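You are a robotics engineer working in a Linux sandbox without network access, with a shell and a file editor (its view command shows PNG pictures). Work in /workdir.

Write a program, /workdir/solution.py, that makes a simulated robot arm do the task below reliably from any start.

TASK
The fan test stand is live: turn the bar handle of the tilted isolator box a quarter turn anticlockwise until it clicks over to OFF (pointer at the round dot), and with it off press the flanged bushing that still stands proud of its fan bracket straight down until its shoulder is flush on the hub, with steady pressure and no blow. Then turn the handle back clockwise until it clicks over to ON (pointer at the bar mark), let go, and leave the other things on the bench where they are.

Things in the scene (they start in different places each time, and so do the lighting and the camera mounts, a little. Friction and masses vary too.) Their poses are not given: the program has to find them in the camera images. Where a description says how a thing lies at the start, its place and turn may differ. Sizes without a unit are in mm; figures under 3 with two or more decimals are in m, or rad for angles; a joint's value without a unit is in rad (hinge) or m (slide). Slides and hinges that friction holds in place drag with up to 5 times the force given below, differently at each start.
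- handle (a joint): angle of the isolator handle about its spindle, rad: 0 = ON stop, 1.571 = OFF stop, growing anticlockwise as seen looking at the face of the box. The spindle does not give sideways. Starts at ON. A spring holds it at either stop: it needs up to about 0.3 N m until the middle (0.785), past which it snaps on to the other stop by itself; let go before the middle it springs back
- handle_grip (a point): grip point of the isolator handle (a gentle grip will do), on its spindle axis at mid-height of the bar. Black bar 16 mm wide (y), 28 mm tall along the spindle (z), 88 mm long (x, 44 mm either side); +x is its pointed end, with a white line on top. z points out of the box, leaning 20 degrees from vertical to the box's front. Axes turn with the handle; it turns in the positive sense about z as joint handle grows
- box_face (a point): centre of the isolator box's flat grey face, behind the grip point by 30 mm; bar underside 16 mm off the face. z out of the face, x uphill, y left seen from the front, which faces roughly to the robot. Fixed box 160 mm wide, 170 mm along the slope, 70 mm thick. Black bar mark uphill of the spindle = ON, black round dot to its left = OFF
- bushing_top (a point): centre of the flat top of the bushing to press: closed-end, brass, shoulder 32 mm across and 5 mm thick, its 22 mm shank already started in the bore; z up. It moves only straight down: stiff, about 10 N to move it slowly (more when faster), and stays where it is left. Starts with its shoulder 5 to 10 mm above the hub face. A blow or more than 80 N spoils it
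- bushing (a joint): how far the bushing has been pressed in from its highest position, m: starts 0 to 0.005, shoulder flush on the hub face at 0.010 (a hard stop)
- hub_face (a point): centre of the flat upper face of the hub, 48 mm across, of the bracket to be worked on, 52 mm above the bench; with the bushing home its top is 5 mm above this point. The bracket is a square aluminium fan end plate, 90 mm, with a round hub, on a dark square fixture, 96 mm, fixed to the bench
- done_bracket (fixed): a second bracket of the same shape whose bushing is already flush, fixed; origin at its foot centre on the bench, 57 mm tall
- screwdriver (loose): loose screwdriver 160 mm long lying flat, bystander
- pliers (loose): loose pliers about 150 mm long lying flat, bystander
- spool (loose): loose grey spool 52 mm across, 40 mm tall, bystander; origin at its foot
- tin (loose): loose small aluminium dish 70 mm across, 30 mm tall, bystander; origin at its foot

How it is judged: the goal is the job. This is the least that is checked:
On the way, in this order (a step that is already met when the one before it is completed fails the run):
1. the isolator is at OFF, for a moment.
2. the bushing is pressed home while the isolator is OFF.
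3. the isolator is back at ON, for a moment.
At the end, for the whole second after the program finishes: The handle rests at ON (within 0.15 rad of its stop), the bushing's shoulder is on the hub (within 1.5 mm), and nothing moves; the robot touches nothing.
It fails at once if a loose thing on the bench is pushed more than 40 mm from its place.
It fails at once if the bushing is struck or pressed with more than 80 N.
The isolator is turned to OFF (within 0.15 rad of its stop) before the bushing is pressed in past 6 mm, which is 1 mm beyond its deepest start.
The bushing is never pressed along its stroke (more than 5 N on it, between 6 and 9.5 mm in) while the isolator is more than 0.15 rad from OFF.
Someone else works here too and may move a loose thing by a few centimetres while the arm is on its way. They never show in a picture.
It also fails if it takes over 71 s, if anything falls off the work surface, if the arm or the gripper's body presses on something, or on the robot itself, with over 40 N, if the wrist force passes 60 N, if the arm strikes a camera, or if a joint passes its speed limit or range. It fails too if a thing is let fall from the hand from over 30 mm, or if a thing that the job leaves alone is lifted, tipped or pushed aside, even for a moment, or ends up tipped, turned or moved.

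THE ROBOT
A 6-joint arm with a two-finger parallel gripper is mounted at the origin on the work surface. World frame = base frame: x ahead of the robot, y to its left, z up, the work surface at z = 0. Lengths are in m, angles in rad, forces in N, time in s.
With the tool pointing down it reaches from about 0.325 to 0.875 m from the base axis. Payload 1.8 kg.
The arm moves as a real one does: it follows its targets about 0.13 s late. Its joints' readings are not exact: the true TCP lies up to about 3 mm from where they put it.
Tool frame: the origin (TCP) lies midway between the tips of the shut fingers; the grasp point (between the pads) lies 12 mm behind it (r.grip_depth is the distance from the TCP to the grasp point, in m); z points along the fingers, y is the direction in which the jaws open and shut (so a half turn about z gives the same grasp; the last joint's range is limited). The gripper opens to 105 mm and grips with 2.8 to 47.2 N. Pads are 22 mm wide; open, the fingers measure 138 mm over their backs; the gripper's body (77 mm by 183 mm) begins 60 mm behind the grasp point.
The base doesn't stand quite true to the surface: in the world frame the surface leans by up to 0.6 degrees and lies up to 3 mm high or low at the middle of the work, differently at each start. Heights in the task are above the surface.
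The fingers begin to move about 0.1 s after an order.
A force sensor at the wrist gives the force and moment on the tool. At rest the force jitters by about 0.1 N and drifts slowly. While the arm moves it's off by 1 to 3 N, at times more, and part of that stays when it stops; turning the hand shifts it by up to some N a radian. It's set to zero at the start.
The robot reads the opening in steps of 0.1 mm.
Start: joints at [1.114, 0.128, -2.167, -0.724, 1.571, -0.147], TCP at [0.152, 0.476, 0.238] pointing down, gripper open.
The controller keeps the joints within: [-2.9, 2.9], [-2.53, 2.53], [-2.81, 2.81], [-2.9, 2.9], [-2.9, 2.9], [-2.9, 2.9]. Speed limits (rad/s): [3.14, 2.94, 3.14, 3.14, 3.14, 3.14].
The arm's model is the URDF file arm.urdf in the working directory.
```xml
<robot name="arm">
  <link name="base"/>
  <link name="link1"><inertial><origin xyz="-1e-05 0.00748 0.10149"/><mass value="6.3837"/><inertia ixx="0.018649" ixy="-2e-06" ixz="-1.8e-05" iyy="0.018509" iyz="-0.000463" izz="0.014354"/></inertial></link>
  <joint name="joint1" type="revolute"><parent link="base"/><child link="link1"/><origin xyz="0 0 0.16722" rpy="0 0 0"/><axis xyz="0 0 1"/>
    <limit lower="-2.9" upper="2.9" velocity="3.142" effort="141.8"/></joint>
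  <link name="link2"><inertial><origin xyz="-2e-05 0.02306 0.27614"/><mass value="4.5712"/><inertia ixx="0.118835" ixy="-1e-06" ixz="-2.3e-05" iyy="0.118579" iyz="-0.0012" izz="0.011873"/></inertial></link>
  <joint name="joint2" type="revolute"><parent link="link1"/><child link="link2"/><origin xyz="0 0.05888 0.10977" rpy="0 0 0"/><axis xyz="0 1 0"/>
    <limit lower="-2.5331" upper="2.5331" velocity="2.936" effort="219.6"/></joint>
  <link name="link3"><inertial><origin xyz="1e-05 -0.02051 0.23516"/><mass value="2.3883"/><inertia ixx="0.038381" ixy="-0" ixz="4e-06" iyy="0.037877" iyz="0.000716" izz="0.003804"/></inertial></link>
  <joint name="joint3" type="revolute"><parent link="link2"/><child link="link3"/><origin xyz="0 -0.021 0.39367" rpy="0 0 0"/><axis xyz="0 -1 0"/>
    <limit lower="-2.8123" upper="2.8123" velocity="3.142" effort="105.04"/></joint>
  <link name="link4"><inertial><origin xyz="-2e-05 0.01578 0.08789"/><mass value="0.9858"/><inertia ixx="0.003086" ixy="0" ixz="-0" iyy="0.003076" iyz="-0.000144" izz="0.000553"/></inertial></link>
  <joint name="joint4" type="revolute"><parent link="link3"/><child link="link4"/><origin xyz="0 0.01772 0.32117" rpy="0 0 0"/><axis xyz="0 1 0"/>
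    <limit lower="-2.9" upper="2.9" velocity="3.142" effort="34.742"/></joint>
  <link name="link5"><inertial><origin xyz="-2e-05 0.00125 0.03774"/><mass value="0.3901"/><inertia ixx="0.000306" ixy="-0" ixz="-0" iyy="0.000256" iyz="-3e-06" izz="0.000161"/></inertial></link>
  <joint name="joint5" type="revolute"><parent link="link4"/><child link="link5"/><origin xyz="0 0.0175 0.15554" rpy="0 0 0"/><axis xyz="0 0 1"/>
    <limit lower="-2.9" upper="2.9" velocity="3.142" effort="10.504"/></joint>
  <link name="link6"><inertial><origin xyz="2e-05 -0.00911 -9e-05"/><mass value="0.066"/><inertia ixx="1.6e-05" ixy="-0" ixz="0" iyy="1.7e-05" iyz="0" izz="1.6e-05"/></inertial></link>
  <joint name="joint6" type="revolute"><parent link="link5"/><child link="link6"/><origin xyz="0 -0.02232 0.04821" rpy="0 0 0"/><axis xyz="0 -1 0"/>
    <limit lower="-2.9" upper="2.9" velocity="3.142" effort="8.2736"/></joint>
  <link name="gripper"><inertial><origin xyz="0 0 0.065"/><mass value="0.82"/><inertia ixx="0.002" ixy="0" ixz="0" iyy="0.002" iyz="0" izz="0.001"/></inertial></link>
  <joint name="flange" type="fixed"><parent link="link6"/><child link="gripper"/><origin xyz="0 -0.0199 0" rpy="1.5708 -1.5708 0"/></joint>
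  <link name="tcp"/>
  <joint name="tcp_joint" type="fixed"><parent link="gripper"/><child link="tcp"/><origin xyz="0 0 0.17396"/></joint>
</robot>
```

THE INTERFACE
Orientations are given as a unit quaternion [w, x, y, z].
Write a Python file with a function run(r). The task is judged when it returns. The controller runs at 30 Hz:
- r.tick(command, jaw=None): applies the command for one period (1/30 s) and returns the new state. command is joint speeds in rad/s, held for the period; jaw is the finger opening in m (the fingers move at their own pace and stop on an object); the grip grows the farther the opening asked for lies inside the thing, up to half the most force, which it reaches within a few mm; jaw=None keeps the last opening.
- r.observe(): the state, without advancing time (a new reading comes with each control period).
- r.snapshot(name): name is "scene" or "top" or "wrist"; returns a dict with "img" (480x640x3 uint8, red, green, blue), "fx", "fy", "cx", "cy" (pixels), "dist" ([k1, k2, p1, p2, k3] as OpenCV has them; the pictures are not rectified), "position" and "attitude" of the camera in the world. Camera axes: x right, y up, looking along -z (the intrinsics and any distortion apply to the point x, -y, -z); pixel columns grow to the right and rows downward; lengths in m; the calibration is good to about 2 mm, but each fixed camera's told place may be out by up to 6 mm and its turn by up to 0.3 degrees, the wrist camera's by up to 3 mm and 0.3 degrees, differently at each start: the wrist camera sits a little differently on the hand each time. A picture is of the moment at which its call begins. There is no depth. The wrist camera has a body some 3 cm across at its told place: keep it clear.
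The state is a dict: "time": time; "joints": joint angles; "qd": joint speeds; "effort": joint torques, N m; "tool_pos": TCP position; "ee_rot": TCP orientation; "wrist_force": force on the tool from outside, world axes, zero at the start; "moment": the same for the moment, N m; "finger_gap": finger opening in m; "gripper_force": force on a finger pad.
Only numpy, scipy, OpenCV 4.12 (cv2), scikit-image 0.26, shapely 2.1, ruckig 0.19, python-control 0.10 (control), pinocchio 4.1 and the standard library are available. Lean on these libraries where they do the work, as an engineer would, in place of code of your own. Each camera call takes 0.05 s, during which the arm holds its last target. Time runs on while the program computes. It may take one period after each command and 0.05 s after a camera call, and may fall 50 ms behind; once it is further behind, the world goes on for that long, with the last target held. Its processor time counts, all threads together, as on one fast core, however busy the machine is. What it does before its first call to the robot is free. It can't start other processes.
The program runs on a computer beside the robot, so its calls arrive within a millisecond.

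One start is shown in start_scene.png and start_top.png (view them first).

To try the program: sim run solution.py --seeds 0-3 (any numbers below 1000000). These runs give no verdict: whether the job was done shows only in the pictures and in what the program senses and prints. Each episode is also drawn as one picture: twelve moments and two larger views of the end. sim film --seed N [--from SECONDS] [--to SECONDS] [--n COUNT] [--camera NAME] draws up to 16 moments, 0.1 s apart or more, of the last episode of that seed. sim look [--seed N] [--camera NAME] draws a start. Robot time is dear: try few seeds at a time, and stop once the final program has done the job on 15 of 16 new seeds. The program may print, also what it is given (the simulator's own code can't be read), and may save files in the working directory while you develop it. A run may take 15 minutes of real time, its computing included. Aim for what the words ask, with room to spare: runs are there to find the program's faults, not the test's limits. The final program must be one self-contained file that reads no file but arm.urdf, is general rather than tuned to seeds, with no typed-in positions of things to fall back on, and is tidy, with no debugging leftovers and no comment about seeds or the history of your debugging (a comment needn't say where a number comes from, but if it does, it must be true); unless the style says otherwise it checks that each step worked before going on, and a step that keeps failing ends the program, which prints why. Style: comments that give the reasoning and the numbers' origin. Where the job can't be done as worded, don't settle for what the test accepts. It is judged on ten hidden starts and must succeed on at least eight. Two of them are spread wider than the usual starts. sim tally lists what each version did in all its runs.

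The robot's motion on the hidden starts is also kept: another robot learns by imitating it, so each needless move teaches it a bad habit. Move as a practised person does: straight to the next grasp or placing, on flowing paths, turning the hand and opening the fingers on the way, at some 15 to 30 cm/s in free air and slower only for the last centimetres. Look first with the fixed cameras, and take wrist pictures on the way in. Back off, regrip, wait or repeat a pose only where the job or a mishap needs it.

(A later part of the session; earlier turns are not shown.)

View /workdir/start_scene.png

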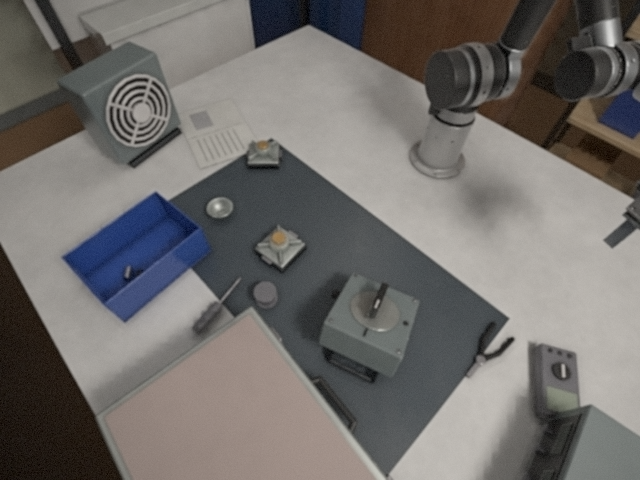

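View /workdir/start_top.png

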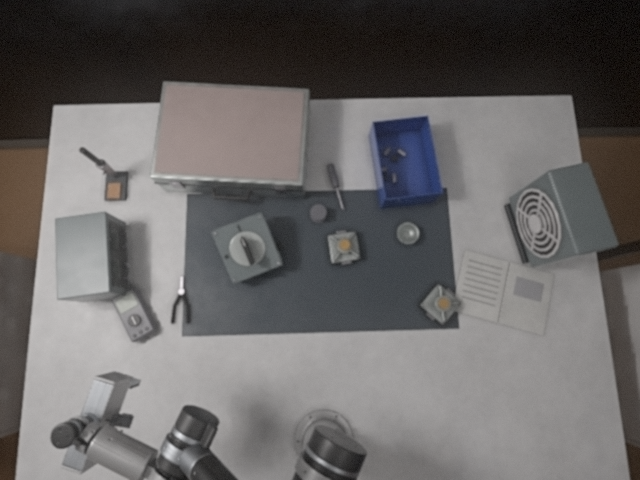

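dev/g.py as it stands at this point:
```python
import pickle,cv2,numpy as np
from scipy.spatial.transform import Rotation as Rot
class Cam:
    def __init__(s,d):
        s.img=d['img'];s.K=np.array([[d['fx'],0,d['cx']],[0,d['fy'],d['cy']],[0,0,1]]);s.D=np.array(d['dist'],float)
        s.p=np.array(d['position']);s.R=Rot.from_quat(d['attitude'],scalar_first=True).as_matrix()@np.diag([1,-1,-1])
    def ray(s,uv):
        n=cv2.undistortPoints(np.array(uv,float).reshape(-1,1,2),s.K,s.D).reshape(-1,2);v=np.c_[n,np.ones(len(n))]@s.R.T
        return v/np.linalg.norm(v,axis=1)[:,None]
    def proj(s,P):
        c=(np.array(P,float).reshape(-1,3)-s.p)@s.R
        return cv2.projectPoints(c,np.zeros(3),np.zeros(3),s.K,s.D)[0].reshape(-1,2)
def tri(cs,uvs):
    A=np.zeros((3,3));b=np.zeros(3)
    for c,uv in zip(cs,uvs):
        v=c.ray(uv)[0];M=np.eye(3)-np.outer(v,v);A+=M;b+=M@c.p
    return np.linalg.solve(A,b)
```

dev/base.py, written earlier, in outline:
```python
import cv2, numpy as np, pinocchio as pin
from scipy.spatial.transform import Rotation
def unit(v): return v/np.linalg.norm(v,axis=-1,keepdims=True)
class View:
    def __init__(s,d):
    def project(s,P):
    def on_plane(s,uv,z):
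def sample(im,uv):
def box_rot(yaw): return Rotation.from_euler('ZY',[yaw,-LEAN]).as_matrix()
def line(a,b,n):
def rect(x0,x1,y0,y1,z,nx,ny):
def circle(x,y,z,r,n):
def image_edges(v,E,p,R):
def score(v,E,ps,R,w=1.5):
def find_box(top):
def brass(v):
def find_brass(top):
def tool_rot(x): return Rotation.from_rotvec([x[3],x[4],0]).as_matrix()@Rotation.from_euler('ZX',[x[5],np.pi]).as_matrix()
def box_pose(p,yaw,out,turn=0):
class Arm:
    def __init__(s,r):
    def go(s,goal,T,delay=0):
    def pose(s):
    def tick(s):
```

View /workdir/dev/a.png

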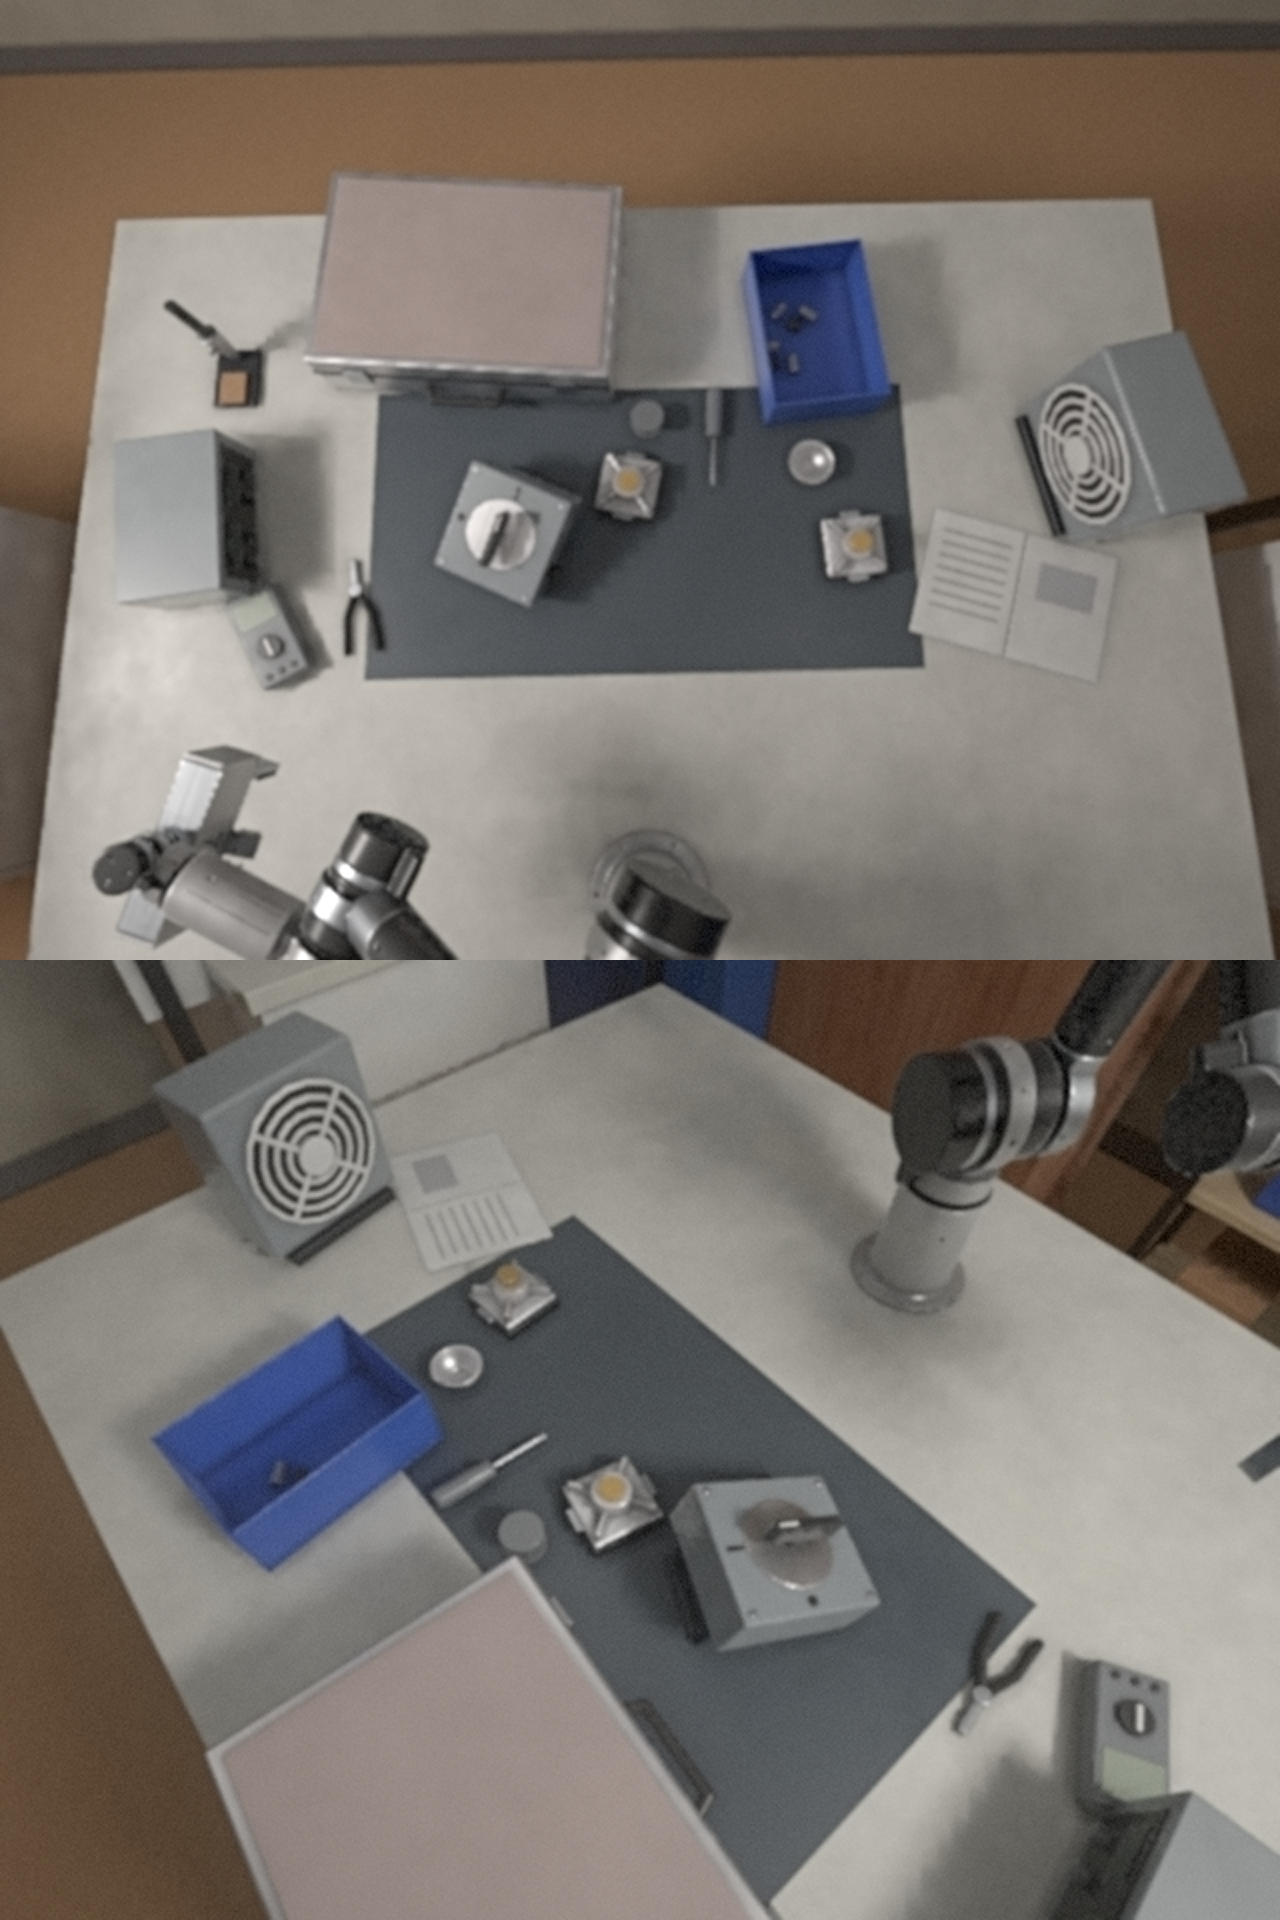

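```bash
cd /workdir/dev; python -c "
from g import *
d=pickle.load(open('data/s0.pkl','rb'));t=Cam(d['top']);s=Cam(d['scene'])
for a,b in [((608,376),(515,597)),((622,187),(207,795)),((765,421),(427,443)),((888,396),(338,358)),((1165,510),(345,75)),((218,432),(1190,835))]: print(tri([t,s],[np.array(a)/2,np.array(b)/2]).round(3))"
```

```text
[0.745 0.045 0.137]
[1.057 0.019 0.131]
[ 0.694 -0.198  0.083]
[ 0.718 -0.379  0.099]
[ 0.499 -0.66   0.267]
[0.598 0.481 0.394]
```

```bash
cd /workdir; cat > dev/t7.py <<'E'
from base import *
np.set_printoptions(precision=2,suppress=True,linewidth=200)
m=pin.buildModelFromUrdf('arm.urdf');d=m.createData();f=m.getFrameId('tcp')
def ik(x):
    q=np.array([np.arctan2(x[1],x[0]),0.128,-2.167,-0.724,1.571,np.arctan2(x[1],x[0])-x[5]]);R=tool_rot(x)
    for _ in range(60):
        J=pin.computeFrameJacobian(m,d,q,f,pin.LOCAL_WORLD_ALIGNED); pin.framesForwardKinematics(m,d,q); T=d.oMf[f]
        q+=.4*np.linalg.solve(J,np.r_[x[:3]-T.translation,pin.log3(R@T.rotation.T)])
    return q
for p in [(.44,.14),(.42,.1),(.40,.08),(.6,.3)]:
  for dy in (-.6,0,.4):
    P=np.r_[p,.095];yaw=np.arctan2(p[1],p[0])+dy
    a=box_pose(P,yaw,.11);b=a.copy();b[3:5]*=.5
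    print(p,dy,ik(box_pose(P,yaw,.02)),ik(a),ik(b)[2].round(2))
print(ik(np.r_[.44,-.42,.06,0,0,1.9]),ik(np.r_[.38,-.05,.06,0,0,1.5]))
E
PYTHONPATH=dev python dev/t7.py
```

```text
Traceback (most recent call last):
  File "/workdir/dev/t7.py", line 1, in <module>
    from base import *
  File "/workdir/dev/base.py", line 1, in <module>
    import cv2, numpy as np, pinocchio as pin
ModuleNotFoundError: No module named 'cv2'
```

```bash
cd /workdir; python dev/t7.py
```

```text
(0.44, 0.14) -0.6 [ 0.24  0.73 -2.62 -2.08  1.4   0.5 ] [ 0.28  0.27 -2.66 -1.66  1.38  0.54] -2.55
(0.44, 0.14) 0 [ 0.11  0.79 -2.66 -2.22  1.64 -0.18] [ 0.1   0.3  -2.74 -1.81  1.64 -0.2 ] -2.6
(0.44, 0.14) 0.4 [ 0.04  0.72 -2.65 -2.08  1.78 -0.64] [-0.02  0.22 -2.7  -1.61  1.8  -0.69] -2.57
(0.42, 0.1) -0.6 [ 0.16  0.78 -2.71 -2.23  1.4   0.5 ] [ 0.2   0.24 -2.75 -1.72  1.39  0.54] -2.63
(0.42, 0.1) 0 [ 0.02  0.86 -2.76 -2.39  1.64 -0.2 ] [ 0.    0.29 -2.83 -1.89  1.65 -0.22] -2.68
(0.42, 0.1) 0.4 [-0.06  0.77 -2.75 -2.22  1.79 -0.66] [-0.12  0.17 -2.78 -1.64  1.81 -0.72] -2.65
(0.4, 0.08) -0.6 [ 0.12  0.84 -2.79 -2.37  1.4   0.49] [ 0.17  0.22 -2.82 -1.77  1.39  0.54] -2.69
(0.4, 0.08) 0 [-0.03  0.95 -2.84 -2.56  1.65 -0.21] [-0.05  0.29 -2.91 -1.96  1.66 -0.23] -2.74
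(0.4, 0.08) 0.4 [-0.12  0.84 -2.83 -2.37  1.8  -0.68] [-0.18  0.13 -2.85 -1.66  1.81 -0.75] -2.71
(0.6, 0.3) -0.6 [ 0.42  0.8  -1.94 -1.47  1.39  0.53] [ 0.45  0.56 -2.01 -1.29  1.38  0.55] -1.91
(0.6, 0.3) 0 [ 0.34  0.81 -1.99 -1.57  1.61 -0.12] [ 0.33  0.55 -2.08 -1.41  1.62 -0.12] -1.96
(0.6, 0.3) 0.4 [ 0.29  0.78 -1.97 -1.49  1.76 -0.55] [ 0.26  0.53 -2.05 -1.31  1.77 -0.58] -1.94
[-0.88  0.74 -1.97 -1.14  1.57 -2.78] [-0.32  0.65 -2.7  -1.78  1.57 -1.82]
```

```bash
cd /workdir; cat > solution.py <<'E'
"""Switch the isolator OFF, press the proud bushing home, switch the isolator ON.

Seeing: the box and the brackets are grey on grey and their colours and shine vary, so
they are found by their outlines: models made of short edge pieces are fitted to the
pictures. The fixed cameras give their places to about 1 cm and tell which bushing is
proud; a wrist picture on each way in brings that to 1 or 2 mm.

Moving: a hand pose is [x, y, z, tilt about x, tilt about y, spin]. The path is a sum of
smooth strokes that overlap in time, so corners are rounded and a correction from a
picture is blended in without stopping.

Units are m, rad, N and s. Sizes come from the task unless marked "measured", which
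means measured in pictures or force readings of this cell.
"""
import cv2
import numpy as np
import pinocchio as pin
from scipy.spatial.transform import Rotation
from shapely.geometry import Polygon

DT = 1 / 30
LAG = 0.13                       # the arm follows its targets this late

# Isolator box
LEAN = np.radians(20)
FACE_Z = 0.085 * np.sin(LEAN) + 0.070 * np.cos(LEAN)   # the box stands on its lower edge
ON, OFF = 0.0, np.pi / 2
BAR_WIDTH = 0.016
BAR_TOP = 0.044                  # heights above the box's face
GRIP_HEIGHT = 0.031              # 1 mm above mid-bar: fingertips stay 19 mm off the face
CLEAR_HEIGHT = 0.085             # fingertips some 30 mm above the bar
LOOK_HEIGHT = 0.115              # the whole face is in the wrist picture from here
JAW_OPEN = 0.050                 # 17 mm either side of the bar
JAW_GRIP = 0.008                 # 0.3 N m over 22 mm pads needs 14 N; this gives about 23 N

# Brackets
HUB_Z = 0.052
SHOULDER = 0.005
PROUD_MIN = 0.0035               # measured: flush reads up to 2 mm, proud is 5 mm or more
LOOK_ABOVE = 0.105               # fingertips over the hub in transit, above the box and bar

# Motion
CRUISE = 0.28                    # m/s in free air
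TURN_RATE = 1.5                  # rad/s of the hand
RAMP = 0.45                      # s to reach cruising speed
ELBOW_MAX = 2.74                 # the elbow's range ends at 2.81
TRIES = 3


class StepFailed(Exception):
    """A step cannot be completed; the message says why."""


def unit(v):
    return v / np.linalg.norm(v, axis=-1, keepdims=True)


def rot_z(a):
    return np.array([[np.cos(a), -np.sin(a), 0], [np.sin(a), np.cos(a), 0], [0, 0, 1]])


def quat_matrix(wxyz):
    return Rotation.from_quat(np.roll(wxyz, -1)).as_matrix()


def box_rot(yaw):
    """Axes of the box's face: x uphill, y left, z out of the face."""
    c, s = np.cos(LEAN), np.sin(LEAN)
    return rot_z(yaw) @ np.array([[c, 0, -s], [0, 1, 0], [s, 0, c]])


def lattice(xs, ys, zs):
    return np.stack(np.meshgrid(xs, ys, zs, indexing="ij"), -1)


# ---------------------------------------------------------------- pictures

def sample(image, uv):
    """Interpolated image values at an array of pixel positions."""
    rows = uv.astype(np.float32).reshape(-1, uv.shape[-2], 2)
    values = cv2.remap(image, rows, None, cv2.INTER_LINEAR, borderMode=cv2.BORDER_REPLICATE)
    return values.reshape(uv.shape[:-1])


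class View:
    """One picture with its camera model."""

    def __init__(self, shot):
        self.focal = np.array([shot["fx"], shot["fy"]])
        self.centre = np.array([shot["cx"], shot["cy"]])
        self.k1 = shot["dist"][0]            # these lenses have no other distortion terms
        self.pos = np.array(shot["position"], float)
        self.rot = quat_matrix(shot["attitude"]) * [1, -1, -1]
        self.hand = None                     # (TCP, axes, finger gap) for wrist pictures
        red, green, blue = cv2.split(cv2.GaussianBlur(shot["img"].astype(np.float32), (0, 0), 0.8))
        self.grey = (red + green + blue) / 3
        self.yellow = (red + green) / 2 - blue

    def project(self, points):
        c = (points - self.pos) @ self.rot
        n = c[..., :2] / np.maximum(c[..., 2:], 1e-3)
        r2 = np.minimum((n * n).sum(-1, keepdims=True), 4)
        return n * (1 + self.k1 * r2) * self.focal + self.centre

    def project_edges(self, points, tangents):
        """Pixel positions of edge pieces and the unit normals to their right."""
        uv = self.project(points)
        t = unit(self.project(points + 1e-3 * tangents) - uv)
        return uv, t[..., ::-1] * [-1, 1]

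    def visible(self, points):
        """Which points are in the frame and not behind a finger."""
        uv = self.project(points)
        seen = ((uv > 3) & (uv < np.array(self.grey.shape[::-1]) - 4)).all(-1)
        if self.hand is not None:
            tcp, axes, gap = self.hand
            eye, ray = (self.pos - tcp) @ axes, (points - self.pos) @ axes
            # Where the sight line crosses the fingers' front plane (half a pad ahead of
            # the TCP); a finger is 17 mm thick, and 3 mm are added all round.
            hit = eye + ray * (0.011 - eye[0]) / np.minimum(ray[:, :1], -1e-6)
            side = np.abs(hit[:, 1]) - gap / 2
            seen &= ~((hit[:, 2] < 0.003) & (side > -0.003) & (side < 0.020))
        return seen


# ---------------------------------------------------------------- edge models
# A model has one row per edge piece: point (3), tangent (3), polarity, is_brass.
# Outlines run anticlockwise; polarity says whether the inside is the darker side.

DARK, EITHER, BRIGHT = 1, 0, -1


def line(a, b, n, polarity):
    a, b = np.array(a, float), np.array(b, float)
    points = a + (np.arange(n)[:, None] + 0.5) / n * (b - a)
    return np.c_[points, np.tile([*unit(b - a), polarity, 0], (n, 1))]


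def rectangle(x0, x1, half_y, z, nx, ny, polarity):
    c = [(x0, -half_y, z), (x1, -half_y, z), (x1, half_y, z), (x0, half_y, z)]
    return np.vstack([line(c[i], c[(i + 1) % 4], (nx, ny)[i % 2], polarity) for i in range(4)])


def circle(centre, radius, n, polarity, is_brass=0):
    a = np.arange(n) * 2 * np.pi / n
    return np.c_[centre + radius * np.c_[np.cos(a), np.sin(a), 0 * a],
                 -np.sin(a), np.cos(a), np.tile([0, polarity, is_brass], (n, 1))]


def placed(model, origin, axes):
    return np.c_[model[:, :3] @ axes.T + origin, model[:, 3:6] @ axes.T, model[:, 6:]]


def facing(model, eye):
    """Which pieces of an outline have their outer side towards the eye."""
    return ((eye[:2] - model[:, :2]) * model[:, [4, 3]] * [1, -1]).sum(1) > 0


# The box's edges are rounded, so its outline lies about 2 mm behind the face. The dial,
# the marks and the white line are measured.
FACE = np.vstack([rectangle(-0.085, 0.085, 0.080, -0.002, 14, 14, EITHER),
                  circle((0, 0, 0.001), 0.052, 32, EITHER)])
MARKS = np.vstack([circle((0, 0.066, 0.001), 0.006, 10, DARK),
                   rectangle(0.056, 0.076, 0.003, 0.001, 5, 1, DARK)])
BAR = np.vstack([line((-0.040, -0.008, 0.042), (0.030, -0.008, 0.042), 10, DARK),
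                 line((0.030, 0.008, 0.042), (-0.040, 0.008, 0.042), 10, DARK)])
WHITE_LINE = rectangle(0.015, 0.037, 0.0018, BAR_TOP, 6, 1, BRIGHT)

# Bracket, from the centre of its hub face. The plate's depth and the radii (the round
# parts are many-sided and look a little smaller than their full size) are measured.
PLATE = rectangle(-0.0445, 0.0445, 0.0445, -0.028, 14, 14, BRIGHT)
HUB = circle((0, 0, 0), 0.0237, 32, EITHER)
BRASS = circle((0, 0, 0), 0.0157, 32, BRIGHT, is_brass=1)


def edge_score(view, model, origins, axes, step):
    """For each trial origin, how much of the model lies on edges that run its way (max 1)."""
    uv, n = view.project_edges(origins[:, None] + model[:, :3] @ axes.T, model[:, 3:6] @ axes.T)
    t = n[..., ::-1] * [1, -1]
    across = np.abs(sample(view.grey, uv + step * n) - sample(view.grey, uv - step * n))
    along = np.abs(sample(view.grey, uv + step * t) - sample(view.grey, uv - step * t))
    return ((across - along) / (across + along + 8)).mean(-1)


def fit(view, model_of, guess, spread, reaches):
    """Adjust the parameters of model_of so that its edges lie on the picture's.

    Each round looks for the nearest strong edge within a reach (pixels) of every piece and
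    takes a robust least-squares step; spread is how far each parameter may be off its guess.
    Returns the parameters and the share of the visible pieces that end within a pixel.
    """
    guess, stiffness = np.array(guess, float), np.array(spread, float) ** -2
    x = guess.copy()
    for reach in reaches:
        model = model_of(x)
        uv, normal = view.project_edges(model[:, :3], model[:, 3:6])
        s = np.arange(-reach - 1.5, reach + 1.6, 0.5)
        scan = uv[:, None] + s[:, None] * normal[:, None]
        profile = np.where(model[:, 7:8] > 0, sample(view.yellow, scan), sample(view.grey, scan))
        slope, s = profile[:, 2:] - profile[:, :-2], s[1:-1]
        slope = np.where(model[:, 6:7] == EITHER, np.abs(slope), slope * model[:, 6:7])
        best = (slope * np.exp(-0.5 * (s / reach) ** 2))[:, 1:-1].argmax(1) + 1
        before, peak, after = (slope[np.arange(len(model)), best + k] for k in (-1, 0, 1))
        vertex = 0.5 * (before - after) / np.minimum(before - 2 * peak + after, -1e-3)
        offset = s[best] + 0.5 * np.clip(vertex, -1, 1)
        seen = view.visible(model[:, :3])
        trust = seen * np.clip((peak - 1.5) / 4, 0, 1)      # slopes under 1.5 are noise
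        jac = np.array([((view.project(model_of(x + 1e-5 * e)[:, :3]) - uv) * normal).sum(1)
                        for e in np.eye(len(x))]).T / 1e-5
        step = np.zeros(len(x))
        for _ in range(5):
            error = offset - jac @ step
            w = trust / (1 + (error / max(0.5, reach / 4)) ** 2) / 0.5 ** 2   # edges: 0.5 px
            step = np.linalg.solve(jac.T @ (jac * w[:, None]) + np.diag(stiffness),
                                   jac.T @ (w * offset) + stiffness * (guess - x))
        x += step
    return x, ((np.abs(error) < 1) & (trust > 0)).sum() / max(seen.sum(), len(model) / 2)


# ---------------------------------------------------------------- finding things

CELL = 0.004                     # m per cell of a plan view, about one pixel of the top camera


def plan_points(z):
    """A level grid over all that lies ahead of the robot within its reach."""
    return lattice(np.arange(0.2, 0.88, CELL), np.arange(-0.7, 0.7, CELL), [z])[:, :, 0]


def peaks(score, count):
    """Indices of the highest local maxima, at least 40 mm apart."""
    found = np.argwhere(score == cv2.dilate(score, np.ones((21, 21), np.uint8)))
    return [tuple(i) for i in found[np.argsort(-score[tuple(found.T)])[:count]]]


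def find_box(top):
    """[x, y, z, yaw] of the box's face, from the top camera."""
    points = plan_points(FACE_Z)
    plan = sample(top.grey, top.project(points))
    # Edge directions as doubled angles, so that it does not matter which side is brighter.
    g = cv2.Sobel(plan, -1, 0, 1) / 8 + 1j * cv2.Sobel(plan, -1, 1, 0) / 8
    field = g * g / (np.abs(g) ** 2 + 4)
    field = [cv2.GaussianBlur(np.float32(part), (0, 0), 1) for part in (field.real, field.imag)]
    # From above the face is square, so a quarter turn of templates covers every yaw.
    yaws, scores = np.radians(np.arange(0, 90, 7.5)), []
    for yaw in yaws:
        model = placed(FACE, 0, box_rot(yaw))
        kernel = np.zeros((61, 61), complex)
        np.add.at(kernel, tuple(np.rint(model[:, :2] / CELL + 30).astype(int).T),
                  -(model[:, 3] + 1j * model[:, 4]) ** 2)
        scores.append(cv2.filter2D(field[0], -1, np.float32(kernel.real))
                      + cv2.filter2D(field[1], -1, np.float32(kernel.imag)))
    scores = np.array(scores)
    # The bar and the marks pick the true peak and tell which side is the front.
    whole = np.vstack([FACE[::2], MARKS, BAR])
    near = np.arange(-0.009, 0.010, 0.003)
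    trials = []
    for i, j in peaks(scores.max(0), 3):
        origins = points[i, j] + lattice(near, near, [0]).reshape(-1, 3)
        for yaw in yaws[scores[:, i, j].argmax()] + np.radians([-94, -90, -86, -4, 0, 4]):
            score = edge_score(top, whole, origins, box_rot(yaw), 1.5)
            trials.append((score.max(), np.r_[origins[score.argmax()], yaw]))
    score, box = max(trials, key=lambda trial: trial[0])
    if score < 0.25:             # measured: the box scores over 0.35, other things under 0.2
        raise StepFailed("the isolator box is not to be seen")
    return fit(top, lambda x: placed(whole, x[:3], box_rot(x[3])), box,
               [0.005, 0.005, 0.001, 0.05], [2, 2])[0]


def refine_box(view, box, angle):
    """The box's pose from a wrist picture, the handle being at angle; None if it fits badly."""
    model = np.vstack([FACE, MARKS, placed(np.vstack([BAR, WHITE_LINE]), 0, rot_z(angle))])
    near = np.arange(-0.018, 0.019, 0.003)
    origins = box[:3] + lattice(near, near, [0]).reshape(-1, 3)
    start = origins[edge_score(view, model[::2], origins, box_rot(box[3]), 4).argmax()]
    box, share = fit(view, lambda x: placed(model, x[:3], box_rot(x[3])), np.r_[start, box[3]],
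                     [0.01, 0.01, 0.01, 0.05], [10, 6, 4, 2, 2])
    return box if share > 0.35 else None


def handle_angle(view, box):
    """The handle's angle, read from the white line in a wrist picture; None if not seen."""
    axes = box_rot(box[3])
    # The line is a bright stripe with black on both sides, which nothing else on the box is.
    stripe = lattice(np.linspace(0.018, 0.034, 6), [-0.0045, 0, 0.0045], [BAR_TOP]).reshape(-1, 3)
    angles = np.arange(ON - 0.3, OFF + 0.3, 0.04)
    points = np.array([box[:3] + stripe @ (axes @ rot_z(a)).T for a in angles])
    left, middle, right = sample(view.grey, view.project(points)).reshape(-1, 6, 3).mean(1).T
    contrast = middle / (np.maximum(left, right) + 1)
    if contrast.max() < 1.4:
        return None
    # The angle itself comes from the edges' direction, which a sideways error does not bias.
    model = np.vstack([BAR, WHITE_LINE])
    x, share = fit(view, lambda x: placed(model, box[:3] + axes @ x[:3], axes @ rot_z(x[3])),
                   [0, 0, 0, angles[contrast.argmax()]], [0.002, 0.002, 0.002, 0.2], [10, 6, 3, 2])
    return x[3] if share > 0.35 else None


def fit_bracket(view, guess, spread, reaches, rim):
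    """Fit [x, y, z of the hub face, yaw, gap under the shoulder]; rim is the plate or hub model.

    The gap shows as a sideways shift of the brass against the rest of its own bracket, so it
    does not depend on the cameras' calibration or on the bench's lean.
    """
    brass = BRASS.copy()
    # On the near side the outline runs along the shoulder's wall (measured: 3 mm down).
    brass[:, 2] = SHOULDER - 0.003 * facing(brass, (view.pos - guess[:3]) @ rot_z(guess[3]))

    def model_of(x):
        return placed(np.vstack([rim, brass + x[4] * np.eye(8)[2]]), x[:3], rot_z(x[3]))
    return fit(view, model_of, guess, spread, reaches)


def centre_on_brass(view, bracket, reaches):
    """The bracket, shifted level so that its brass lies on the picture's."""
    top = bracket[:3] + [0, 0, SHOULDER + bracket[4]]
    found, _ = fit(view, lambda x: placed(BRASS, x, np.eye(3)), top, [0.01, 0.01, 0.001], reaches)
    return bracket + np.r_[found[:2] - top[:2], 0, 0, 0]


def find_brackets(top, scene):
    """The brackets (see fit_bracket), the one whose bushing stands higher first."""
    points = plan_points(HUB_Z + SHOULDER)
    uv = top.project(points)
    tint = sample(top.yellow, uv) / (sample(top.grey, uv) + 20)
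    spot = cv2.GaussianBlur(tint, (0, 0), 2.5) - cv2.GaussianBlur(tint, (0, 0), 7)
    # Brass is yellow all round against grey; wood and floor are yellow on one side of an edge.
    ring = np.zeros((17, 17), np.uint8)
    cv2.circle(ring, (8, 8), 8, 1)
    spot = np.minimum(spot, cv2.GaussianBlur(tint, (0, 0), 1.5) - cv2.dilate(tint, ring))
    yaws, found = np.radians(np.arange(0, 90, 5)), []
    for cell in peaks(spot, 4):
        if spot[cell] < 0.06:    # measured: brass gives over 0.12
            break
        b = centre_on_brass(top, np.r_[points[cell][:2], HUB_Z, 0, 0.004], [3, 2])
        b[3] = max(yaws, key=lambda a: edge_score(top, PLATE, b[None, :3], rot_z(a), 1.5)[0])
        found.append(fit_bracket(top, b, [0.01, 0.01, 0.001, 0.1, 0.01], [3, 2, 2], PLATE))
    brackets = [b for b, share in sorted(found, key=lambda f: -f[1])[:2] if share > 0.55]
    if not brackets:
        raise StepFailed("no bracket with a brass bushing is to be seen")
    for b in brackets:
        # The scene camera looks from the side, so it shows the gap about three times better.
        start = centre_on_brass(scene, np.r_[b[:4], 0.004], [10, 6, 3, 2])
        side, share = fit_bracket(scene, start, [0.01, 0.01, 0.001, 0.02, 0.02], [3, 2, 2, 2], PLATE)
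        weight = 0.8 if share > 0.55 else 0.0
        b[4] = np.clip(weight * side[4] + (1 - weight) * b[4], 0, 0.010)
    return sorted(brackets, key=lambda b: -b[4])


def refine_bracket(view, bracket):
    """The bracket from a wrist picture; None if it fits badly."""
    start = centre_on_brass(view, bracket, [30, 16, 8, 3])
    bracket, share = fit_bracket(view, start, [0.01, 0.01, 0.005, 0.05, 0.01], [10, 6, 4, 2, 2],
                                 np.vstack([PLATE, HUB]))
    return bracket if share > 0.5 else None


def wrist_camera_offset(view, state):
    """The wrist camera's true place minus its told one, in tool axes.

    It is read from where the corners of the open pads appear (their shape is measured), which
    makes wrist pictures true to the fingers rather than 3 mm off.
    """
    y, axes = state["finger_gap"] / 2, quat_matrix(state["ee_rot"])
    pads = np.vstack([line((0.0105, y + 0.001, -0.001), (0.0105, y + 0.007, -0.001), 8, BRIGHT),
                      line((0.0105, -y - 0.007, -0.001), (0.0105, -y - 0.001, -0.001), 8, BRIGHT),
                      line((0.008, y, -0.016), (0.008, y, -0.002), 10, BRIGHT),
                      line((0.008, -y, -0.002), (0.008, -y, -0.016), 10, BRIGHT)])
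    shift, share = fit(view, lambda x: placed(pads, state["tool_pos"] + axes @ x, axes),
                       np.zeros(3), [0.003] * 3, [16, 8, 3, 2])
    return -shift if share > 0.6 and np.abs(shift).max() < 0.006 else np.zeros(3)


# ---------------------------------------------------------------- the arm

def hand_rot(pose):
    return pin.exp3(np.array([pose[3], pose[4], 0.0])) @ rot_z(pose[5]) * [1, -1, -1]


def progress(t, duration):
    """Share of a stroke done at time t: steady speed between two cosine ramps."""
    ramp, t = min(RAMP, duration / 2), np.clip(t, 0, duration)

    def run_up(u):
        return (u - ramp / np.pi * np.sin(np.pi * u / ramp)) / 2 if u < ramp else u - ramp / 2
    length = duration - ramp
    return run_up(t) / length if t < duration / 2 else 1 - run_up(duration - t) / length


class Arm:
    """Follows the sum of the strokes it has been given, one control period per tick."""

    def __init__(self, robot):
        self.robot = robot
        self.model = pin.buildModelFromUrdf("arm.urdf")
        self.data = self.model.createData()
        self.tcp = self.model.getFrameId("tcp")
        self.state = robot.observe()
        self.q = np.array(self.state["joints"], float)      # the controller's joint target
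        frame = self.frame(self.q)
        self.goal = np.r_[frame.translation, 0, 0, np.arctan2(*frame.rotation[[1, 0], 0])]
        self.strokes = []        # (start, duration, change of pose)
        self.clock = 0.0         # counts ticks only, so a pause never makes the path jump
        self.jaw = None
        self.camera_offset = wrist_camera_offset(View(robot.snapshot("wrist")), self.state)

    def frame(self, q):
        pin.framesForwardKinematics(self.model, self.data, q)
        return self.data.oMf[self.tcp]

    def solve(self, pose, rounds=3, gain=1.0):
        """Joint angles for a pose, by Newton steps from the present ones."""
        q, axes = self.q.copy(), hand_rot(pose)
        for _ in range(rounds):
            jac = pin.computeFrameJacobian(self.model, self.data, q, self.tcp, pin.LOCAL_WORLD_ALIGNED)
            frame = self.frame(q)
            error = np.r_[pose[:3] - frame.translation, pin.log3(axes @ frame.rotation.T)]
            q += gain * np.linalg.solve(jac, error)
        return q

    def pose(self):
        return self.goal - sum(change * (1 - progress(self.clock - start, duration))
                               for start, duration, change in self.strokes)

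    def stroke(self, goal, duration=None):
        """Start a stroke from the last goal to a new one; returns its duration."""
        change = goal - self.goal
        if duration is None:
            duration = RAMP + max(np.linalg.norm(change[:3]) / CRUISE,
                                  np.linalg.norm(change[3:]) / TURN_RATE, 0.25)
        self.strokes.append((self.clock, duration, change))
        self.goal = np.array(goal, float)
        return duration

    def halt(self):
        self.goal, self.strokes = self.pose(), []

    def tick(self):
        self.clock += DT
        self.strokes = [s for s in self.strokes if s[0] + s[1] > self.clock]
        limit = self.model.upperPositionLimit - 0.03
        speed = (np.clip(self.solve(self.pose()), -limit, limit) - self.q) / DT
        speed /= max(1, np.abs(speed).max() / 2.3)          # the lowest speed limit is 2.94
        self.q += speed * DT
        self.state = self.robot.tick(speed, self.jaw)

    def play(self, duration):
        for _ in range(round(duration / DT)):
            self.tick()

    def finish(self, early=0.0):
        """Play on until the last stroke is this close to its end."""
        self.play(max([s[0] + s[1] for s in self.strokes], default=self.clock) - self.clock - early)

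    def force(self):
        return np.array(self.state["wrist_force"])

    def look(self):
        state = self.robot.observe()
        view, axes = View(self.robot.snapshot("wrist")), quat_matrix(state["ee_rot"])
        view.pos += axes @ self.camera_offset
        view.hand = (np.array(state["tool_pos"]), axes, state["finger_gap"])
        return view


# ---------------------------------------------------------------- the handle

def handle_pose(arm, box, height, angle):
    """Hand pose with the grasp point on the spindle's axis and the jaws square to the bar.

    The hand leans with the spindle, but less where a box close to the base would fold the
    elbow to its limit.
    """
    grasp = box[:3] + height * box_rot(box[3])[:, 2]
    for lean in np.linspace(LEAN, 0, 11):
        pose = np.r_[grasp, lean * np.sin(box[3]), -lean * np.cos(box[3]), box[3] + angle]
        pose[:3] += arm.robot.grip_depth * hand_rot(pose)[:, 2]
        if abs(arm.solve(pose, rounds=16, gain=0.4)[2]) < ELBOW_MAX:
            break
    return pose


def first_approach(arm, box):
    """Go down over the handle, correcting the box's pose on the way; returns that pose."""
    arm.jaw = JAW_OPEN
    arm.stroke(handle_pose(arm, box, LOOK_HEIGHT, ON))
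    arm.finish(early=0.35)
    arm.stroke(handle_pose(arm, box, GRIP_HEIGHT, ON), 1.1)
    arm.play(0.2)
    for _ in range(TRIES):
        seen = refine_box(arm.look(), box, ON)
        if seen is not None:
            if arm.strokes:
                arm.stroke(handle_pose(arm, seen, GRIP_HEIGHT, ON), 0.6)
            else:
                arm.stroke(handle_pose(arm, seen, GRIP_HEIGHT, ON), 1.1)
            return seen
        arm.stroke(handle_pose(arm, box, LOOK_HEIGHT, ON), 0.8)
        arm.finish(early=-2 * LAG)
    raise StepFailed("the wrist camera does not find the box where the top camera saw it")


def turn_handle(arm, box, target):
    """With the open hand on its way down to the bar: grip, turn, let go and check."""
    arm.finish()
    arm.jaw = JAW_GRIP
    arm.play(0.7)
    print("gap", arm.state["finger_gap"], arm.state["gripper_force"])
    arm.stroke(handle_pose(arm, box, GRIP_HEIGHT, target - 0.03 * np.sign(target - 0.8)), 1.7)
    arm.finish(early=-LAG)
    arm.jaw = JAW_OPEN
    arm.play(0.3)
    print("angle", handle_angle(arm.look(), box))


def leave_handle(arm, box, angle):
    arm.stroke(handle_pose(arm, box, CLEAR_HEIGHT, angle), 0.7)


# ---------------------------------------------------------------- the bushing

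def footprint(origin, axes, half_x, half_y):
    corners = np.array([(1, 1, 0), (-1, 1, 0), (-1, -1, 0), (1, -1, 0)]) * [half_x, half_y, 0]
    return Polygon((origin + corners @ axes.T)[:, :2])


def press_spin(box, bracket, spin):
    """The spin nearest the present one that keeps the gripper's body 20 mm beside the box."""
    obstacle = footprint(box[:3], box_rot(box[3]), 0.085, 0.080)
    bearing = np.arctan2(bracket[1], bracket[0])
    # Joint 6 stands at about bearing - spin - 0.15 and ends at 2.9.
    spins = np.clip(spin + np.linspace(-1.5, 1.5, 31), bearing - 2.5, bearing + 2.5)
    return max(spins, key=lambda s: (
        min(footprint(bracket[:3], rot_z(s), 0.0385, 0.0915).distance(obstacle), 0.020),
        -abs(s - spin)))


def approach_bushing(arm, box, brackets):
    """Bring the shut fingertips down over the proud bushing; returns its bracket."""
    arm.jaw = 0.0
    for bracket in brackets:
        spin = press_spin(box, bracket, arm.goal[5])

        def above(b, height):
            return np.r_[b[:2], b[2] + height, 0, 0, spin]
        arm.stroke(above(bracket, LOOK_ABOVE))
        arm.finish(early=0.3)
        arm.stroke(above(bracket, 0.030), 1.0)
        arm.play(0.25)
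        seen = refine_bracket(arm.look(), bracket)
        print("bracket", bracket, seen)
        if seen is not None and seen[4] > PROUD_MIN:
            arm.stroke(above(seen, 0.025), 0.7)
            return seen
        arm.stroke(above(bracket, LOOK_ABOVE), 0.8)
        arm.play(0.5)
    raise StepFailed("no bushing stands proud")


def press_bushing(arm, bracket):
    arm.finish(early=-0.3)
    zero = arm.force()[2]
    while arm.force()[2] - zero < 42 and arm.goal[2] > bracket[2] - 0.015:
        arm.goal[2] -= 0.006 * DT
        arm.tick()
    arm.play(0.5)


def run(r):
    try:
        top, scene = View(r.snapshot("top")), View(r.snapshot("scene"))
        arm = Arm(r)
        box, brackets = find_box(top), find_brackets(top, scene)
        print(box, brackets, arm.camera_offset)
        box = first_approach(arm, box)
        print(box)
        turn_handle(arm, box, OFF)
        leave_handle(arm, box, OFF)
        arm.finish(early=0.3)
        bracket = approach_bushing(arm, box, brackets)
        press_bushing(arm, bracket)
        arm.stroke(np.r_[arm.goal[:2], bracket[2] + LOOK_ABOVE, arm.goal[3:]], 0.8)
        arm.play(0.4)
        print("after", refine_bracket(arm.look(), bracket))
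        arm.jaw = JAW_OPEN
        arm.stroke(handle_pose(arm, box, CLEAR_HEIGHT, OFF))
        arm.finish(early=0.3)
        arm.stroke(handle_pose(arm, box, GRIP_HEIGHT, OFF), 0.9)
        turn_handle(arm, box, ON)
        leave_handle(arm, box, ON)
        arm.finish(early=-0.3)
    except StepFailed as reason:
        print("Stopped:", reason)
E
cat > dev/t8.py <<'E'
import sys;sys.path.insert(0,'/workdir')
from solution import *
import solution as S,pickle,time,glob
np.set_printoptions(precision=3,suppress=True,linewidth=200);cv2.setNumThreads(1)
f0=S.fit;sh=[]
def f(*a):
    r=f0(*a);sh.append((len(a[2]),round(r[1],2)));return r
S.fit=f
e0=S.edge_score;es=[]
def e(v,m,*a):
    r=e0(v,m,*a)
    if len(r)>1: es.append(round(float(r.max()),2))
    return r
S.edge_score=e
p0=S.peaks;pk=[]
def p(s,c):
    r=p0(s,c);pk.append([round(float(s[i]),2) for i in r]);return r
S.peaks=p
for i in sorted(int(f.split('/s')[-1][:-4]) for f in glob.glob('/workdir/dev/data/s*.pkl')):
    d=pickle.load(open(f'/workdir/dev/data/s{i}.pkl','rb'));t=time.process_time();top,sc=View(d['top']),View(d['scene']);sh.clear();es.clear();pk.clear()
    b=find_box(top);t1=time.process_time();br=find_brackets(top,sc)
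    print(i,b,pk,max(es[:6]),max(es[6:]),'|',*[x[[0,1,4]] for x in br],[float(s[1]) for s in sh if s[0]==5],'%.2f %.2f'%(t1-t,time.process_time()-t1))
E
python dev/t8.py
```

```text
0 [ 0.522  0.207  0.095 -0.439] [[57.01, 28.61, 27.24], [0.19, 0.18, 0.11, 0.08]] 0.55 0.2 | [ 0.503 -0.328  0.01 ] [0.607 0.021 0.   ] [0.84, 0.92, 0.38, 0.31, 0.9, 0.85] 0.31 0.11
1 [0.438 0.258 0.094 0.34 ] [[54.47, 31.25, 30.77], [0.2, 0.19, 0.12, 0.09]] 0.5 0.2 | [ 0.384 -0.293  0.006] [ 0.497 -0.162  0.   ] [0.95, 0.89, 0.33, 0.27, 0.89, 0.89] 0.33 0.14
2 [0.539 0.184 0.095 0.092] [[39.67, 28.78, 26.76], [0.21, 0.2, 0.13, 0.11]] 0.47 0.2 | [ 0.469 -0.204  0.008] [ 0.587 -0.061  0.   ] [0.89, 0.89, 0.36, 0.4, 0.89, 0.83] 0.31 0.12
3 [0.587 0.135 0.095 0.204] [[46.48, 29.54, 27.52], [0.19, 0.18, 0.11, 0.09]] 0.55 0.16 | [ 0.584 -0.298  0.008] [ 0.524 -0.063  0.001] [0.91, 0.91, 0.38, 0.33, 0.88, 0.9] 0.27 0.11
4 [ 0.586  0.121  0.095 -0.198] [[49.21, 27.43, 27.32], [0.18, 0.18, 0.11, 0.11]] 0.58 0.16 | [ 0.572 -0.38   0.007] [ 0.595 -0.118  0.   ] [0.97, 0.88, 0.43, 0.39, 0.72, 0.88] 0.30 0.11
5 [0.518 0.179 0.095 0.098] [[52.06, 34.1, 29.83], [0.2, 0.19, 0.16, 0.1]] 0.54 0.22 | [ 0.535 -0.16   0.006] [ 0.445 -0.348  0.001] [0.99, 0.85, 0.43, 0.25, 0.86, 0.85] 0.30 0.13
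6 [0.498 0.263 0.094 0.002] [[57.62, 29.31, 26.33], [0.17, 0.16, 0.09, 0.06]] 0.56 0.13 | [ 0.473 -0.013  0.004] [ 0.488 -0.325  0.002] [0.94, 0.8, 0.32, 0.94, 0.72] 0.29 0.11
7 [ 0.455  0.209  0.095 -0.262] [[51.51, 32.47, 27.58], [0.2, 0.19, 0.1, 0.08]] 0.52 0.21 | [ 0.409 -0.302  0.007] [ 0.524 -0.161  0.002] [0.97, 0.92, 0.51, 0.28, 0.82, 0.84] 0.28 0.10
8 [ 0.494  0.152  0.095 -0.072] [[53.02, 29.74, 28.62], [0.19, 0.18, 0.11, 0.08]] 0.56 0.16 | [ 0.513 -0.06   0.01 ] [ 0.457 -0.261  0.   ] [0.89, 0.78, 0.31, 0.36, 0.85, 0.73] 0.27 0.11
9 [0.506 0.279 0.095 0.104] [[43.99, 30.75, 29.05], [0.19, 0.16, 0.15, 0.12]] 0.45 0.14 | [ 0.444 -0.112  0.006] [ 0.538 -0.384  0.001] [0.92, 0.86, 0.32, 0.32, 0.9, 0.74] 0.26 0.11
10 [ 0.559  0.158  0.095 -0.143] [[52.9, 27.18, 26.62], [0.2, 0.18, 0.09, 0.09]] 0.53 0.18 | [ 0.601 -0.208  0.006] [ 0.434 -0.216  0.001] [0.95, 0.92, 0.38, 0.32, 0.91, 0.88] 0.27 0.12
11 [ 0.548  0.115  0.095 -0.086] [[46.41, 26.71, 26.63], [0.19, 0.17, 0.17, 0.14]] 0.5 0.19 | [ 0.425 -0.091  0.008] [ 0.444 -0.412  0.003] [0.86, 0.45, 0.75, 0.32, 0.93, 0.6] 0.27 0.12
12 [0.449 0.306 0.095 0.328] [[56.31, 32.7, 29.69], [0.18, 0.18, 0.13, 0.12]] 0.53 0.2 | [ 0.441 -0.369  0.007] [ 0.505 -0.141  0.   ] [0.84, 0.95, 0.45, 0.33, 0.77, 0.82] 0.29 0.12
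13 [ 0.588  0.146  0.095 -0.181] [[44.42, 30.2, 27.06], [0.18, 0.17, 0.13, 0.12]] 0.5 0.12 | [ 0.531 -0.384  0.008] [ 0.426 -0.183  0.   ] [0.89, 0.88, 0.51, 0.35, 0.82, 0.73] 0.27 0.10
14 [ 0.472  0.12   0.095 -0.175] [[54.56, 33.25, 30.92], [0.21, 0.19, 0.15, 0.14]] 0.55 0.13 | [ 0.422 -0.177  0.007] [ 0.589 -0.337  0.001] [0.88, 0.98, 0.25, 0.45, 0.83, 0.86] 0.29 0.15
15 [ 0.51   0.2    0.095 -0.541] [[44.47, 33.33, 31.08], [0.18, 0.16, 0.11, 0.09]] 0.44 0.22 | [ 0.436 -0.198  0.007] [ 0.581 -0.374  0.001] [0.91, 0.75, 0.36, 0.31, 0.8, 0.64] 0.30 0.10
16 [ 0.587  0.152  0.095 -0.479] [[48.78, 35.24, 29.4], [0.19, 0.19, 0.17, 0.12]] 0.5 0.18 | [ 0.5   -0.381  0.007] [ 0.567 -0.228  0.001] [0.83, 0.91, 0.42, 0.41, 0.91, 0.8] 0.27 0.11
17 [ 0.488  0.256  0.094 -0.251] [[57.28, 29.58, 25.7], [0.19, 0.18, 0.08, 0.08]] 0.56 0.21 | [ 0.469 -0.162  0.007] [ 0.492 -0.293  0.002] [0.98, 0.91, 0.55, 0.32, 0.85, 0.84] 0.28 0.12
18 [ 0.439  0.144  0.095 -0.098] [[35.6, 31.78, 29.73], [0.21, 0.2, 0.18, 0.13]] 0.4 0.21 | [ 0.553 -0.097  0.006] [ 0.453 -0.405  0.002] [0.9, 0.43, 0.84, 0.33, 0.9, 0.73] 0.31 0.12
19 [ 0.545  0.259  0.094 -0.216] [[50.47, 32.52, 31.37], [0.19, 0.18, 0.12, 0.11]] 0.53 0.22 | [ 0.558 -0.085  0.006] [ 0.467 -0.363  0.002] [0.97, 0.9, 0.34, 0.38, 0.88, 0.72] 0.29 0.12
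```

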